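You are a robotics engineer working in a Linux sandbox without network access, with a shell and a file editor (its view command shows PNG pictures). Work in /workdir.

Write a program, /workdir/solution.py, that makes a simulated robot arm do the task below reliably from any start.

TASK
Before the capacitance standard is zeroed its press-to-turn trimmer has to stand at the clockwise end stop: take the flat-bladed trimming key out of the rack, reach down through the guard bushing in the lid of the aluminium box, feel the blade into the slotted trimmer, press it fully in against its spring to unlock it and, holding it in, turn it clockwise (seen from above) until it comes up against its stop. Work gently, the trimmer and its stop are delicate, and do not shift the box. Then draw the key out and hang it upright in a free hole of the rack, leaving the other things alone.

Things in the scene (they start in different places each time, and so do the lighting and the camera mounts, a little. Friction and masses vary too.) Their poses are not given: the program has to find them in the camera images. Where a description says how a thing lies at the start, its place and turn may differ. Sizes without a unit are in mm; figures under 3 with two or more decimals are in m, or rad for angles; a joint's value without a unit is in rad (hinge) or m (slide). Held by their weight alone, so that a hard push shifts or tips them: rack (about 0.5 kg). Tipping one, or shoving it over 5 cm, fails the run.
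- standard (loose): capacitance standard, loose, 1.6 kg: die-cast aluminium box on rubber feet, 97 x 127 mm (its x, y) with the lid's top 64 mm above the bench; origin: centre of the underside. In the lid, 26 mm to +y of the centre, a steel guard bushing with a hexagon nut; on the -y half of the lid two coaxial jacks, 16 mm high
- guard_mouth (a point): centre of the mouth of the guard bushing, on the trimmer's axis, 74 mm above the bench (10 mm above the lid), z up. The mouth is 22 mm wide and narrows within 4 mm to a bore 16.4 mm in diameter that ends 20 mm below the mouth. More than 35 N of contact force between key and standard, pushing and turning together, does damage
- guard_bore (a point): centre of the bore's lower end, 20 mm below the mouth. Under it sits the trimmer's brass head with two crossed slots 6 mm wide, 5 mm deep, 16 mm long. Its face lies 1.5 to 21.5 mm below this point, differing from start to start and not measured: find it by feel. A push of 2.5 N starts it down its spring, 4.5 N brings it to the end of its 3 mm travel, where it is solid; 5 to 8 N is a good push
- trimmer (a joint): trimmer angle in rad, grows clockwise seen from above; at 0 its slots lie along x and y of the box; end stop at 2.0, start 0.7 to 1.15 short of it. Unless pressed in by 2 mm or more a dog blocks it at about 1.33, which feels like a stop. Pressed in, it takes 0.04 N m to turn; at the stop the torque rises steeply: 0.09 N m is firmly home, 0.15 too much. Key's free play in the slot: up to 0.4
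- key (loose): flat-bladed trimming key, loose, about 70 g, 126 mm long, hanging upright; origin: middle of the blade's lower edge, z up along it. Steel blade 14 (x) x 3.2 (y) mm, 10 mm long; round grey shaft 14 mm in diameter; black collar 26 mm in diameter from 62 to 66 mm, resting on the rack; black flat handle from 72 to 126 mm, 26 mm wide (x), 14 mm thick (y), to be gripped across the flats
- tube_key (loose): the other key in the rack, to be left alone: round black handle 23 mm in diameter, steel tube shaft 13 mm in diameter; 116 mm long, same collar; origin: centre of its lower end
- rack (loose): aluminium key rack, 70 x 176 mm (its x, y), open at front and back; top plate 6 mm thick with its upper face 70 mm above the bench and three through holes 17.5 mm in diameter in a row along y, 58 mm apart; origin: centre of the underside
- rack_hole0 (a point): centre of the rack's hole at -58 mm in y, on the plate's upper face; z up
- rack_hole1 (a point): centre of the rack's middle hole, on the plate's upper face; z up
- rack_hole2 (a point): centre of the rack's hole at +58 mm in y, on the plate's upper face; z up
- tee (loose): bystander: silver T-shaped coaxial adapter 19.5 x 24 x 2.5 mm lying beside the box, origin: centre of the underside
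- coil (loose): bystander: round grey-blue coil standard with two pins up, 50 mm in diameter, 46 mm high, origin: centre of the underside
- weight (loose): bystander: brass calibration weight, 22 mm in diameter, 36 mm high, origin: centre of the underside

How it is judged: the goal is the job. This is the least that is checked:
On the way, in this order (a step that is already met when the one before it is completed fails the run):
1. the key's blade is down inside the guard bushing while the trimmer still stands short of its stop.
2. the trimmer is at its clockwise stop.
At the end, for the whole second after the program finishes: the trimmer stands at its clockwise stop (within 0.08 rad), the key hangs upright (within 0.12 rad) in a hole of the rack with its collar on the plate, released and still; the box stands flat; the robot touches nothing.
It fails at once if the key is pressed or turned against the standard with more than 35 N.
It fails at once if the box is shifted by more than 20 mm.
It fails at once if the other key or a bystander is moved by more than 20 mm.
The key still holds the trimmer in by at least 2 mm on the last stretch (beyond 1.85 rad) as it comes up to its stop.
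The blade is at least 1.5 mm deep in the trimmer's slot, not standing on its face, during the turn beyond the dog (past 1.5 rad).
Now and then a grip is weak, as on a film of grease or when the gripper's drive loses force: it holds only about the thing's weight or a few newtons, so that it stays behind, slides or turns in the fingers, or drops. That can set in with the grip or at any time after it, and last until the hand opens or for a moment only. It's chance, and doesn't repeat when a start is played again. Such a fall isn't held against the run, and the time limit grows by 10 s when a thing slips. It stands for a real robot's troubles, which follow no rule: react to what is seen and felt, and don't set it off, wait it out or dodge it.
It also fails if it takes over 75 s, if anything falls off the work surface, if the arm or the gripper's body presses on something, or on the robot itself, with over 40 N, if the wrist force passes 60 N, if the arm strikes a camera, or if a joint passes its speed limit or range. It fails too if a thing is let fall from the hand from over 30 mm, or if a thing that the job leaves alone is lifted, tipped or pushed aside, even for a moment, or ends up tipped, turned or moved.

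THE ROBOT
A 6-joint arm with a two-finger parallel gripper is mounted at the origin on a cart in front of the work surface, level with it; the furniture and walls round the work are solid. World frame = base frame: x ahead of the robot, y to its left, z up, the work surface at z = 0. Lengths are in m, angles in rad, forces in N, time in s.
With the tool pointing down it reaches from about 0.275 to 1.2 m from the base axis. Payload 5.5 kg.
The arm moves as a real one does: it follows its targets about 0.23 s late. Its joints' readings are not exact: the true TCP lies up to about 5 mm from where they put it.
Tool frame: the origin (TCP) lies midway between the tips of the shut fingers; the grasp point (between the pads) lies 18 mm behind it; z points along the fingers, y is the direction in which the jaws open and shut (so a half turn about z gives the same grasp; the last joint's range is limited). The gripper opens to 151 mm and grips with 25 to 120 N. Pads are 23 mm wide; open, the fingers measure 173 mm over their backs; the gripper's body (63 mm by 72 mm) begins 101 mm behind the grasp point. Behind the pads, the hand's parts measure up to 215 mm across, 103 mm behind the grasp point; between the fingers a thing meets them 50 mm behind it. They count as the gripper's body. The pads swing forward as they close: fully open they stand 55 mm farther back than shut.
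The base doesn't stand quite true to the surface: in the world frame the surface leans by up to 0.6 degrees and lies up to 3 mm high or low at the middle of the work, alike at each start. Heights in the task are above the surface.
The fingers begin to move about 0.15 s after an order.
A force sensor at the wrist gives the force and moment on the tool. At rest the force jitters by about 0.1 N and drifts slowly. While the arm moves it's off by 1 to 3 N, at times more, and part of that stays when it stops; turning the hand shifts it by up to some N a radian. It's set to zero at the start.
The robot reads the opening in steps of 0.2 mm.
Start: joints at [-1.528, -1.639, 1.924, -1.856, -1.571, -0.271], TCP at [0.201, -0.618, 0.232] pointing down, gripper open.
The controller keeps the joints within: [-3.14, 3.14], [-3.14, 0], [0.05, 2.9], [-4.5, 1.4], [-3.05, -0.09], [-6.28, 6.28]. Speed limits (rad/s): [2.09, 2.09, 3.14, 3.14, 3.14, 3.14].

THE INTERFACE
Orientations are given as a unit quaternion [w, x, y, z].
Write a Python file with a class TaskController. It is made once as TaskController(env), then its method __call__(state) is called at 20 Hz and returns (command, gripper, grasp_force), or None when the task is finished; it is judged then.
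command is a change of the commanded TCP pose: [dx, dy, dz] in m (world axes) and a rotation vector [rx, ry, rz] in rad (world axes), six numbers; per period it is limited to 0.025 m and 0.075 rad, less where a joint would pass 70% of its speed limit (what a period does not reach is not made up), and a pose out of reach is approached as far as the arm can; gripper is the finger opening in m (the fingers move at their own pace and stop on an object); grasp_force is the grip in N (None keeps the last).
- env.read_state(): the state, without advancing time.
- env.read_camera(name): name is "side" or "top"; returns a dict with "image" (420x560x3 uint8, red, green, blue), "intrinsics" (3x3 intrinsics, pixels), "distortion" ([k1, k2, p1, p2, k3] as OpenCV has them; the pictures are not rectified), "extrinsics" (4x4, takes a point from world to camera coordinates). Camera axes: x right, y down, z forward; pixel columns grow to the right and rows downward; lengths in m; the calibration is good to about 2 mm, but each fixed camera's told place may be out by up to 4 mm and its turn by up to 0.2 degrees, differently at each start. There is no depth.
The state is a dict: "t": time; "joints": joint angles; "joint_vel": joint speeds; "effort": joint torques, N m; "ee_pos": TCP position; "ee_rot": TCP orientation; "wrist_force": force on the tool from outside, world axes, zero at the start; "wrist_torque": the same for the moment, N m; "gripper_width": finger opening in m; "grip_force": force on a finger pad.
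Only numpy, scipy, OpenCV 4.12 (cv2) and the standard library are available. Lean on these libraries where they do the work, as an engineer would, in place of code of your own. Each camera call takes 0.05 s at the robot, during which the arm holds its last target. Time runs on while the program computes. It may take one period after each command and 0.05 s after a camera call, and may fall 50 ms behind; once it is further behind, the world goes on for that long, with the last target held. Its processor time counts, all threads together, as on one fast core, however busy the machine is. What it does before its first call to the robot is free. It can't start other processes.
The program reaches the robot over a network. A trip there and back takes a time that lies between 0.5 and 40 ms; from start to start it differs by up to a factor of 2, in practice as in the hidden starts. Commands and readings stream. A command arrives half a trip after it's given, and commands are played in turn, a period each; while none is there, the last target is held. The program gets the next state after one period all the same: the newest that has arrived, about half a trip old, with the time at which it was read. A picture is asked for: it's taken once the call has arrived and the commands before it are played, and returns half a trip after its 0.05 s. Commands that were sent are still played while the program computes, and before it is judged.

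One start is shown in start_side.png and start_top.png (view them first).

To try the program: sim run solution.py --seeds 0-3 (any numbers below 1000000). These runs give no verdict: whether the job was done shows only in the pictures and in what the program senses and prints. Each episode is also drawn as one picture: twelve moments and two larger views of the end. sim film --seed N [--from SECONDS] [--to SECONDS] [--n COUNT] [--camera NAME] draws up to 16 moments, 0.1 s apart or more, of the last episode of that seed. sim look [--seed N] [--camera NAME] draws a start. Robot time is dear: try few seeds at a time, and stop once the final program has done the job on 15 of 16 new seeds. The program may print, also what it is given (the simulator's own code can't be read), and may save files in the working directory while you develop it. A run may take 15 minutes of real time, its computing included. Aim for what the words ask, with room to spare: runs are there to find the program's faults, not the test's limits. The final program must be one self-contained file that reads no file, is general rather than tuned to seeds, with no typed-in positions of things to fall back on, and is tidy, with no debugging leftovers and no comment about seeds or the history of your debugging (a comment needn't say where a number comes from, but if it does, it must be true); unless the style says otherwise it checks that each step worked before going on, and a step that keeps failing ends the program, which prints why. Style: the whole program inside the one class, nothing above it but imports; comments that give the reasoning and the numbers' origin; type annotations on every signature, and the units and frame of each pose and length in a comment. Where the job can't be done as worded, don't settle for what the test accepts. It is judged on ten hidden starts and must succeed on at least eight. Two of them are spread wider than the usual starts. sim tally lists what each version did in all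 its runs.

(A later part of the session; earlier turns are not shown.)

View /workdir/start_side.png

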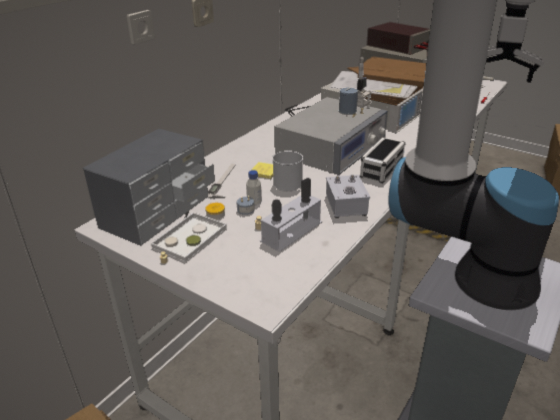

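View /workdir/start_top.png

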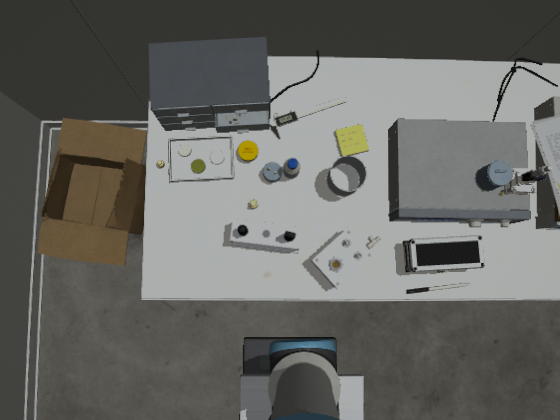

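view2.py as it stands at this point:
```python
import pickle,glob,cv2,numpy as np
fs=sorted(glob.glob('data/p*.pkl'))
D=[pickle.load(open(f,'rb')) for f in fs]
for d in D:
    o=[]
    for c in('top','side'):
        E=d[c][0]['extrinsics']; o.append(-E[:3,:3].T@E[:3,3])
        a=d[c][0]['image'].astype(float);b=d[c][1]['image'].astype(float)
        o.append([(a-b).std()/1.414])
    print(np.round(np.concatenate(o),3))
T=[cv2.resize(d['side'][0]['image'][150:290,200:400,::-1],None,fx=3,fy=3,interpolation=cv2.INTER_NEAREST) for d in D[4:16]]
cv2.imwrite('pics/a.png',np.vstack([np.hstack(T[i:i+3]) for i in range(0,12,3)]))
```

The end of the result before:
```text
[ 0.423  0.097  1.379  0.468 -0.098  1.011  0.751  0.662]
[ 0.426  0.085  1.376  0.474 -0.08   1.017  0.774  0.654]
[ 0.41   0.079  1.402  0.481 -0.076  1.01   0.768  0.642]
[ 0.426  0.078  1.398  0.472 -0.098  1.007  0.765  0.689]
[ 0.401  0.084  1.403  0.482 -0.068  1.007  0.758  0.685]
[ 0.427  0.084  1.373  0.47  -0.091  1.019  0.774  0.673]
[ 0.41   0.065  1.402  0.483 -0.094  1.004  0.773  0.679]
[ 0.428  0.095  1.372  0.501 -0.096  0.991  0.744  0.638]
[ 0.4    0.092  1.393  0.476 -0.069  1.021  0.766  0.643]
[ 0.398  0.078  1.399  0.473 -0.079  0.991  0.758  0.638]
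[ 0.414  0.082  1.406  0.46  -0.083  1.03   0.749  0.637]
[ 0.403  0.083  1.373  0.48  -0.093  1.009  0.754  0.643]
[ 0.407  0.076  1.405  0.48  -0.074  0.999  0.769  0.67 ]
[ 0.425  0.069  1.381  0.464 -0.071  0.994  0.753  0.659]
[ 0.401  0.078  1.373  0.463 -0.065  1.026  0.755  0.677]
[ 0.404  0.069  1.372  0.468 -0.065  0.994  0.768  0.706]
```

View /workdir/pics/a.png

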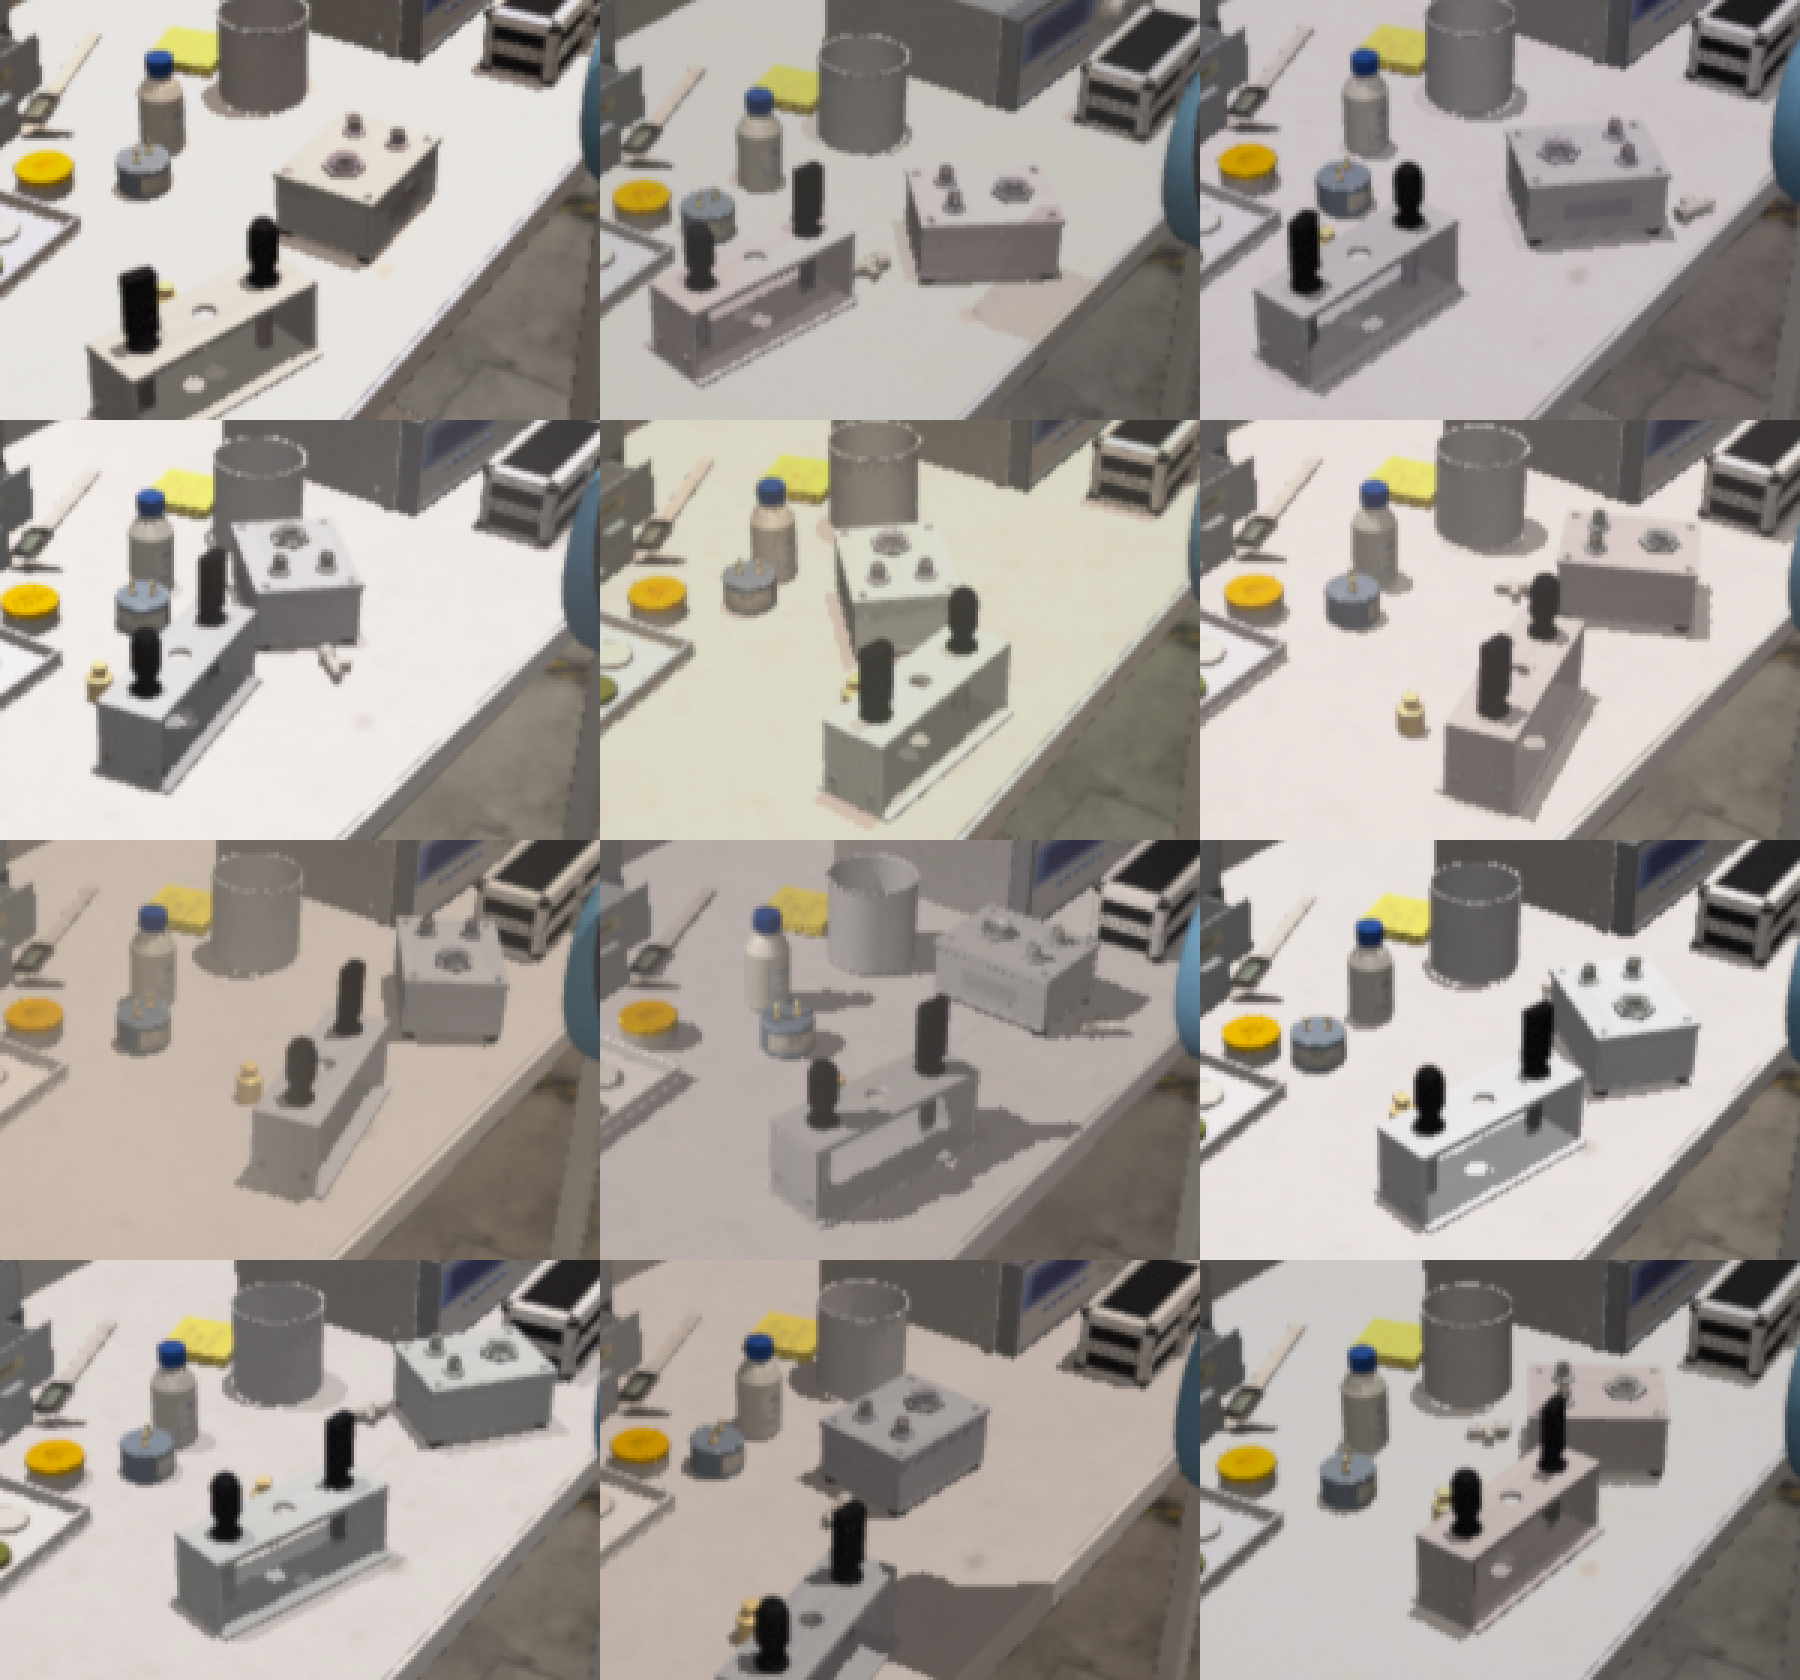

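```bash
cd /workdir; mkdir -p exp; cat > exp1.py <<'E'
import numpy as np, pickle, os
from scipy.spatial.transform import Rotation as R
class TaskController:
    def __init__(self, env):
        self.env=env; self.g=self.run(); self.log=[]; self.pics=[]; self.w=0.0; self.tag=''
    def __call__(self, s):
        self.s=s
        try: c=next(self.g)
        except StopIteration:
            pickle.dump((self.log,self.pics),open('/workdir/exp/e1_%d.pkl'%os.getpid(),'wb')); return None
        self.log.append((self.tag,s,self.p.copy(),self.r.as_quat()))
        return c,self.w,40.
    def step(self,p,r):
        c=np.r_[p-self.p,(r*self.r.inv()).as_rotvec()]; self.p=np.array(p,float); self.r=r
        yield c
    def move(self,p,r,T,lin=False):
        p0,r0=self.p.copy(),self.r; rv=(r*r0.inv()).as_rotvec(); n=int(T*20)
        for i in range(1,n+1):
            u=i/n; u=u if lin else u*u*(3-2*u)
            yield from self.step(p0+u*(np.array(p)-p0),R.from_rotvec(rv*u)*r0)
    def wait(self,T):
        for i in range(int(T*20)): yield np.zeros(6)
    def snap(self,n):
        self.pics.append((n,self.s,{c:self.env.read_camera(c) for c in('top','side')}))
    def run(self):
        self.p=self.s['ee_pos'].copy(); self.r=R.from_quat(self.s['ee_rot'],scalar_first=True)
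        down=lambda y:R.from_euler('z',y)*R.from_euler('x',np.pi)
        self.snap('start')
        self.tag='transit'
        yield from self.move([0.3,-0.55,0.36],self.r,1.0)
        tilt=R.from_euler('y',-0.6)
        yield from self.move([0.5,0.08,0.30],tilt*down(-np.pi/2),2.5)
        yield from self.move([0.5,0.08,0.20],self.r,0.8)
        self.tag='rest'; yield from self.wait(1.0); self.snap('tilt90')
        self.tag='m'; yield from self.move([0.5,0.08,0.20],tilt*down(0),1.8)
        self.tag='rest'; yield from self.wait(0.8); self.snap('tilt0')
        self.tag='m'; yield from self.move([0.45,0.08,0.20],down(0),1.0)
        self.tag='rest'; yield from self.wait(0.8); self.snap('down0')
        self.w=0.05; yield from self.wait(1.0); self.snap('open')
        self.tag='z10'; yield from self.move([0.45,0.08,0.18],down(0),2.0,True)
        self.tag='rest'; yield from self.wait(1.0)
        self.tag='z3'; yield from self.move([0.45,0.08,0.175],down(0),1.5,True)
        self.tag='rest'; yield from self.wait(1.0)
        self.tag='x'; yield from self.move([0.453,0.08,0.175],down(0),1.0,True)
        self.tag='rest'; yield from self.wait(1.0)
        self.tag='turn'; yield from self.move([0.453,0.08,0.175],down(-1.5),4.0,True)
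        self.tag='rest'; yield from self.wait(1.0);self.snap('open90')
        self.tag='back'; yield from self.move([0.453,0.08,0.175],down(0),2.0,True)
        self.tag='rest'; yield from self.wait(1.0)
E
sim run exp1.py --seeds 2; cat > plot.py <<'E'
import cv2,numpy as np
def plot(t,panels,fn,tags=None,W=1700,H=190):
    out=[]
    for name,Y in panels:
        Y=np.array(Y,float).reshape(len(t),-1); im=np.full((H,W,3),255,np.uint8)
        lo,hi=np.nanmin(Y),np.nanmax(Y); hi+=1e-9
        X=lambda a:60+(a-t[0])/(t[-1]-t[0])*(W-70); V=lambda y:H-12-(y-lo)/(hi-lo)*(H-28)
        for s in range(int(t[0])+1,int(t[-1])+1):
            cv2.line(im,(int(X(s)),0),(int(X(s)),H),(232,232,232)); cv2.putText(im,str(s),(int(X(s)),H-2),0,.35,(0,0,0))
        for y in np.linspace(lo,hi,5):
            cv2.line(im,(60,int(V(y))),(W,int(V(y))),(232,232,232)); cv2.putText(im,'%.3f'%y,(0,int(V(y))+4),0,.4,(0,0,0))
        for k in range(Y.shape[1]):
            cv2.polylines(im,[np.int32(np.c_[X(t),V(Y[:,k])]*8)],False,[(0,0,220),(0,160,0),(220,0,0),(0,0,0)][k%4],1,cv2.LINE_AA,3)
        cv2.putText(im,name,(65,12),0,.5,(0,0,0))
        if tags is not None and not out:
            for j,i in enumerate([i for i in range(len(t)) if i==0 or tags[i]!=tags[i-1]]): cv2.putText(im,tags[i],(int(X(t[i])),28+12*(j%4)),0,.4,(120,0,120))
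        cv2.line(im,(0,H-1),(W,H-1),(0,0,0)); out.append(im)
    cv2.imwrite(fn,np.vstack(out))
E
cat > a1.py <<'E'
import pickle,glob,numpy as np,cv2
from plot import plot
log,pics=pickle.load(open(sorted(glob.glob('exp/e1*'))[-1],'rb'))
t=np.array([l[1]['t'] for l in log]); g=lambda k:np.array([l[1][k] for l in log]); P=np.array([l[2] for l in log])
plot(t,[('F',g('wrist_force')),('M',g('wrist_torque')),('Mz',g('wrist_torque')[:,2]),('err mm',np.clip((g('ee_pos')-P)*1e3,-3,3)),('w',g('gripper_width')),('qd',g('joint_vel'))],'pics/a.png',[l[0] for l in log])
rows=[np.hstack([p[2][c]['image'][60:330,150:450,::-1] for p in pics[1:]]) for c in('top','side')]
cv2.imwrite('pics/b.png',cv2.resize(np.vstack(rows),None,fx=1.3,fy=1.3))
print(np.round(np.diff(t)[:30],3))
E
python3 a1.py
```

View /workdir/pics/a.png

View /workdir/pics/b.png

```text
seed 2: ran (28.32 s)
  peaks (forces smoothed over 0.04 s; joint_speed as a share of its limit): {'wrist_N': 1.2, 'joint_speed': 0.45}
seed 2 drawn, picture: /workdir/pics/film_17_2.png
1 run
[0.175 0.05  0.05  0.05  0.05  0.05  0.05  0.05  0.05  0.05  0.05  0.05
 0.05  0.05  0.05  0.05  0.05  0.05  0.05  0.05  0.05  0.05  0.05  0.05
 0.05  0.05  0.05  0.05  0.05  0.05 ]
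```

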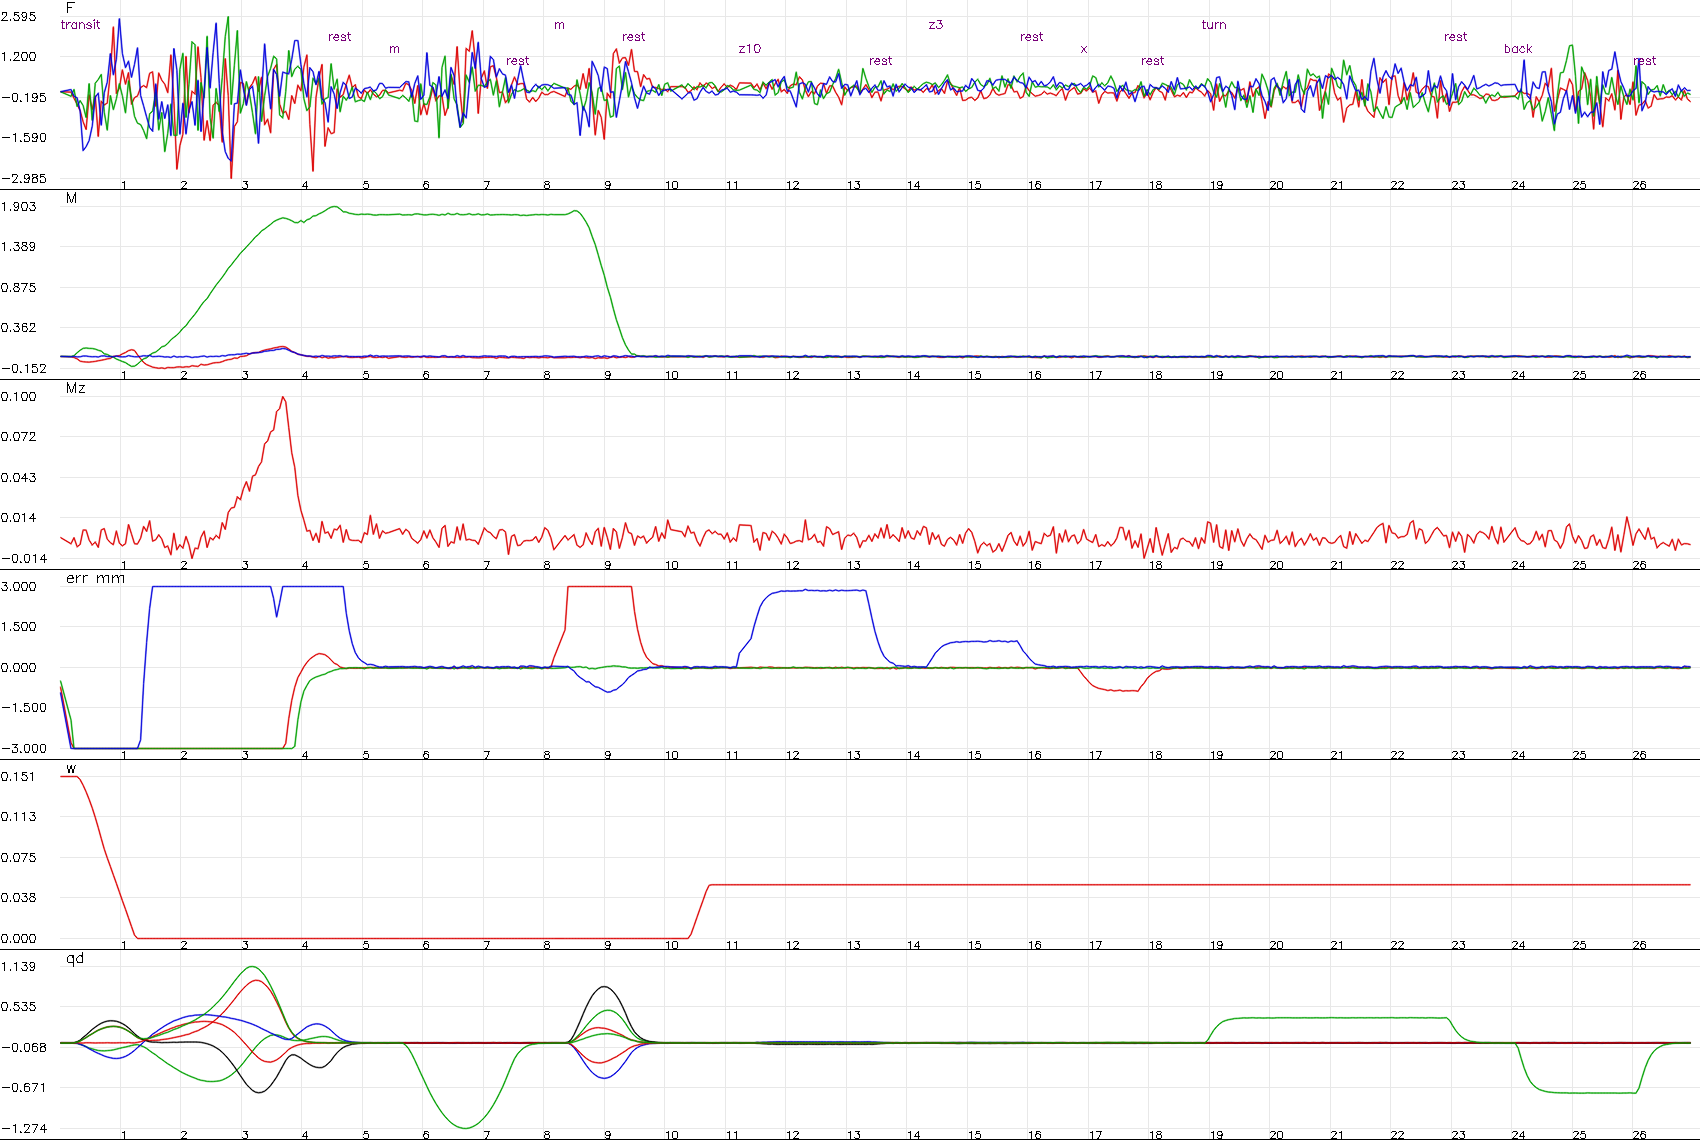

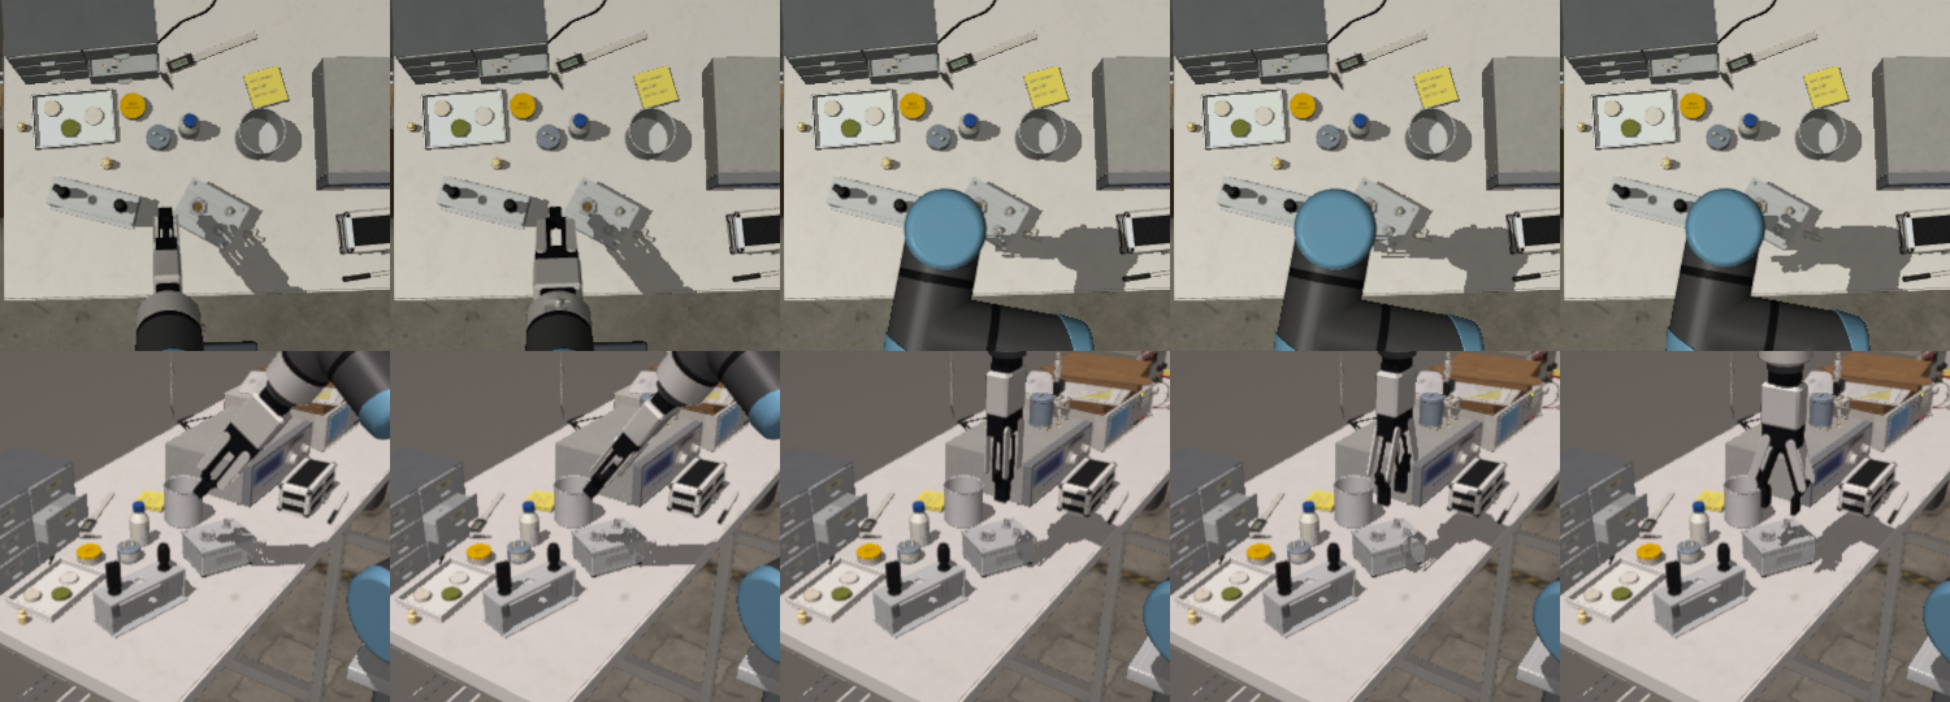

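```bash
cd /workdir; cat > a2.py <<'E'
import pickle,glob,numpy as np,cv2
from scipy.spatial.transform import Rotation as R
log,pics=pickle.load(open(sorted(glob.glob('exp/e1*'))[-1],'rb'))
def proj(c,P):
    E=c['extrinsics']; return cv2.projectPoints(np.array(P,float).reshape(-1,3),cv2.Rodrigues(E[:3,:3])[0],E[:3,3],c['intrinsics'],c['distortion'])[0][:,0]
rows=[]
for cn in('top','side'):
    row=[]
    for n,s,cs in pics[1:]:
        c=cs[cn]; u=proj(c,s['ee_pos'])[0]; x,y=np.int32(u)-[22,22 if cn=='top' else 32]; K=8
        im=cv2.resize(c['image'][y:y+45,x:x+45,::-1],None,fx=K,fy=K,interpolation=cv2.INTER_NEAREST)
        im=(255*(im/255)**.6).astype(np.uint8)
        r=R.from_quat(s['ee_rot'],scalar_first=True)
        for p in [(0,0,0),(0,0,-.018),(0,0,-.036),(.0115,0,0),(-.0115,0,0),(0,.01,0),(0,-.01,0)]:
            q=(proj(c,s['ee_pos']+r.apply(p))[0]-[x,y]+.5)*K; cv2.circle(im,tuple(np.int32(q).tolist()),2,(0,0,255),-1)
        row.append(im)
    rows.append(np.hstack(row))
cv2.imwrite('pics/a.png',np.vstack(rows))
# tool length from UR10e DH
def fk(q):
    d=[.1807,0,0,.17415,.11985,.11655];a=[0,-.6127,-.57155,0,0,0];al=[np.pi/2,0,0,np.pi/2,-np.pi/2,0];T=np.diag([-1.,-1,1,1])
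    for i in range(6):
        c,s,ca,sa=np.cos(q[i]),np.sin(q[i]),np.cos(al[i]),np.sin(al[i]); T=T@np.array([[c,-s*ca,s*sa,a[i]*c],[s,c*ca,-c*sa,a[i]*s],[0,sa,ca,d[i]],[0,0,0,1]])
    return T
for n,s,cs in pics: T=fk(s['joints']); print(n,np.round(s['joints'],2),np.round(T[:3,:3].T@(s['ee_pos']-T[:3,3]),4))
M=np.array([l[1]['wrist_torque'] for l in log]);t=np.array([l[1]['t'] for l in log]);F=np.array([l[1]['wrist_force'] for l in log])
from plot import plot
k=t>9.7
plot(t[k],[('M',M[k]),('F',F[k])],'pics/b.png',H=300)
E
python3 a2.py
```

View /workdir/pics/a.png

View /workdir/pics/b.png

```text
start [-1.53 -1.64  1.92 -1.86 -1.57 -0.27] [0.     0.0004 0.2825]
tilt90 [-0.37 -2.33  2.61 -2.42 -1.36  1.26] [1.000e-04 1.000e-04 2.822e-01]
tilt0 [-0.37 -2.33  2.61 -2.42 -1.36 -0.31] [-1.000e-04  1.000e-04  2.822e-01]
down0 [-0.21 -1.99  2.24 -1.82 -1.57 -0.21] [0.     0.0005 0.2825]
open [-0.21 -1.99  2.24 -1.82 -1.57 -0.21] [0.     0.0005 0.2825]
open90 [-0.21 -1.97  2.27 -1.87 -1.57  1.29] [ 0.0005 -0.      0.2825]
```

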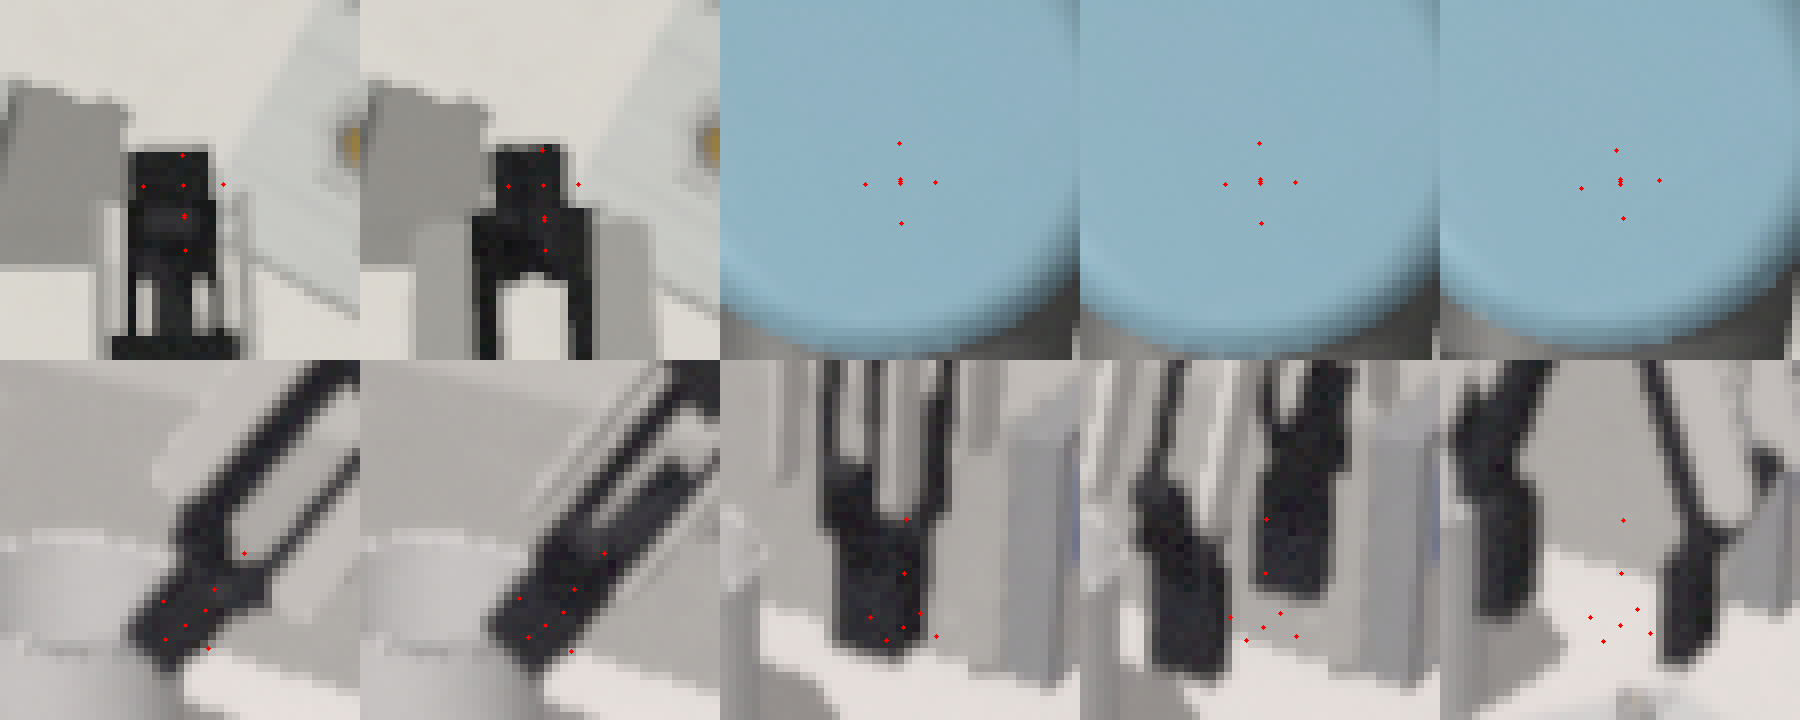

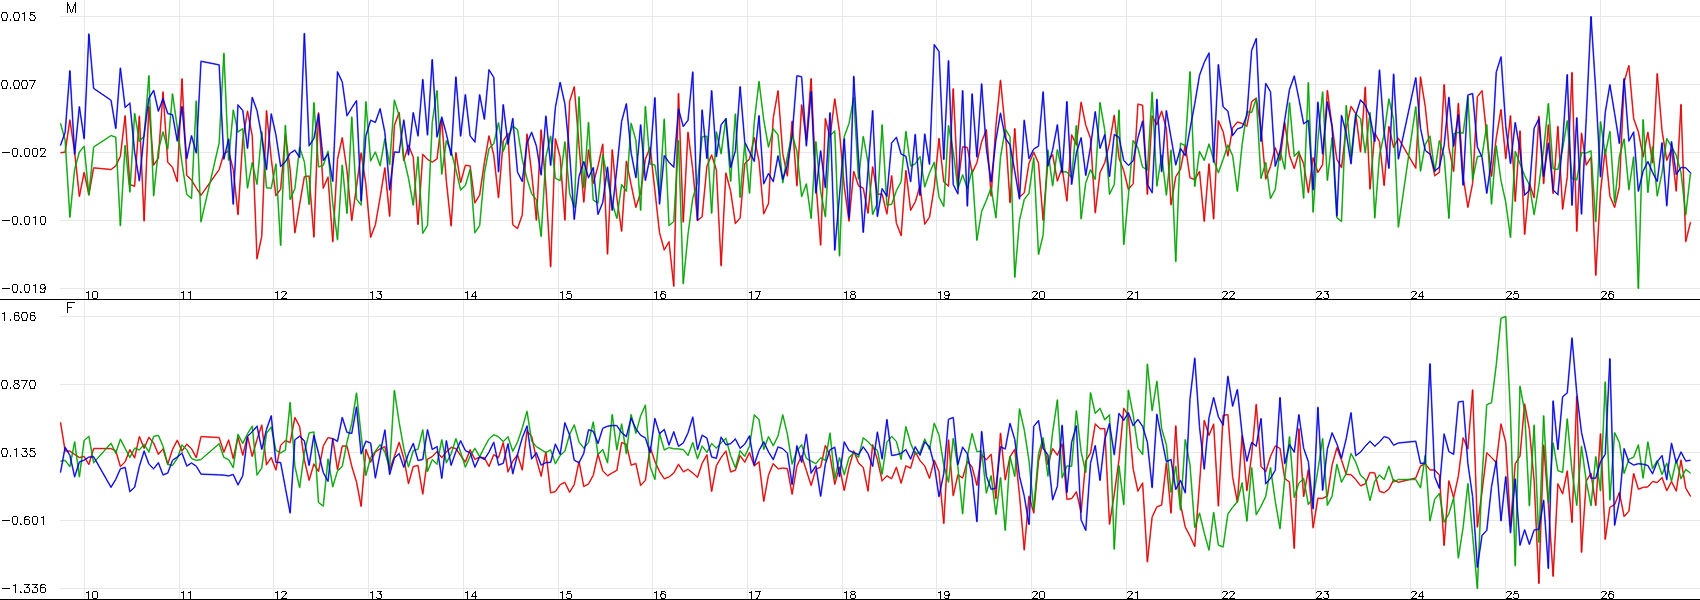

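```bash
cd /workdir; cat > com.py <<'E'
import pickle,glob,numpy as np,cv2
D=[pickle.load(open(f,'rb')) for f in sorted(glob.glob('data/p*.pkl'))]
def proj(c,P):
    P=np.asarray(P,float);E=c['extrinsics'];q=P@E[:3,:3].T+E[:3,3];n=q[...,:2]/q[...,2:]
    n=n*(1+c['distortion'][0]*(n**2).sum(-1,keepdims=True));K=c['intrinsics']
    return n*[K[0,0],K[1,1]]+K[:2,2]
def back(c,uv,z):
    n=cv2.undistortPoints(np.float64(uv).reshape(-1,1,2),c['intrinsics'],c['distortion'])[0,0];E=c['extrinsics'];o=-E[:3,:3].T@E[:3,3];d=E[:3,:3].T@np.r_[n,1]
    return o+d*(z-o[2])/d[2]
def rect(c,x,y,yaw,z,h=.09,res=.0005,img=None):
    a=np.arange(-h,h+1e-9,res);X,Y=np.meshgrid(a,-a);cs,sn=np.cos(yaw),np.sin(yaw)
    uv=proj(c,np.stack([x+cs*X-sn*Y,y+sn*X+cs*Y,X*0+z],-1)).astype(np.float32)
    return cv2.remap(c['image'] if img is None else img,uv,None,cv2.INTER_CUBIC)
def tile(T,n):
    T=list(T)
    while len(T)%n:T.append(T[0]*0)
    return np.vstack([np.hstack(T[i:i+n]) for i in range(0,len(T),n)])
E
cat > a3.py <<'E'
from com import *
B=[(411,159),(1238,234),(396,868),(1438,915),(348,338),(1267,408),(380,920),(1271,801),(391,234),(1386,355),(525,959),(1412,893),(442,377),(1488,329),(437,881),(1372,931)]
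J=[(444,216),(1229,301),(458,899),(1403,971),(415,335),(1221,357),(428,968),(1225,849),(342,278),(1355,295),(581,921),(1414,966),(485,324),(1432,287),(370,872),(1336,871)]
T=[];S=[];G=[]
for d,b,j in zip(D,B,J):
    f=lambda p:((p[0]%840+.5)/3-.5+170,(p[1]%600+.5)/3-.5+130)
    c=d['top'][0];pb=back(c,f(b),.06);pj=back(c,f(j),.07);v=pb-pj;yaw=np.arctan2(v[1],v[0])-np.pi/2
    o=pb-.026*v/np.linalg.norm(v);G.append([o[0],o[1],yaw]);print(np.round(pb,3),round(yaw,2))
    T.append(rect(c,o[0],o[1],yaw,.064,.075))
np.save('gt_box.npy',G)
M=np.mean(T,0);M=np.clip((M-90)*2.5,0,255).astype(np.uint8)
cv2.imwrite('pics/a.png',tile(T+[M],6)[...,::-1]);cv2.imwrite('pics/b.png',cv2.resize(M,None,fx=3,fy=3)[...,::-1])
E
python3 a3.py
```

View /workdir/pics/a.png

View /workdir/pics/b.png

```text
[0.633 0.02  0.06 ] -1.07
[0.536 0.012 0.06 ] -1.73
[0.521 0.02  0.06 ] -0.51
[ 0.477 -0.151  0.06 ] -2.18
[0.469 0.059 0.06 ] 0.02
[ 0.426 -0.01   0.06 ] -4.0
[0.475 0.022 0.06 ] -0.77
[ 0.573 -0.032  0.06 ] -2.35
[0.56  0.014 0.06 ] -2.43
[ 0.457 -0.094  0.06 ] -4.21
[ 0.44  -0.109  0.06 ] 0.57
[ 0.524 -0.126  0.06 ] -1.58
[ 0.438 -0.03   0.06 ] 0.92
[ 0.457 -0.184  0.06 ] -3.79
[ 0.528 -0.01   0.06 ] -3.28
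[ 0.472 -0.085  0.06 ] -4.17
```

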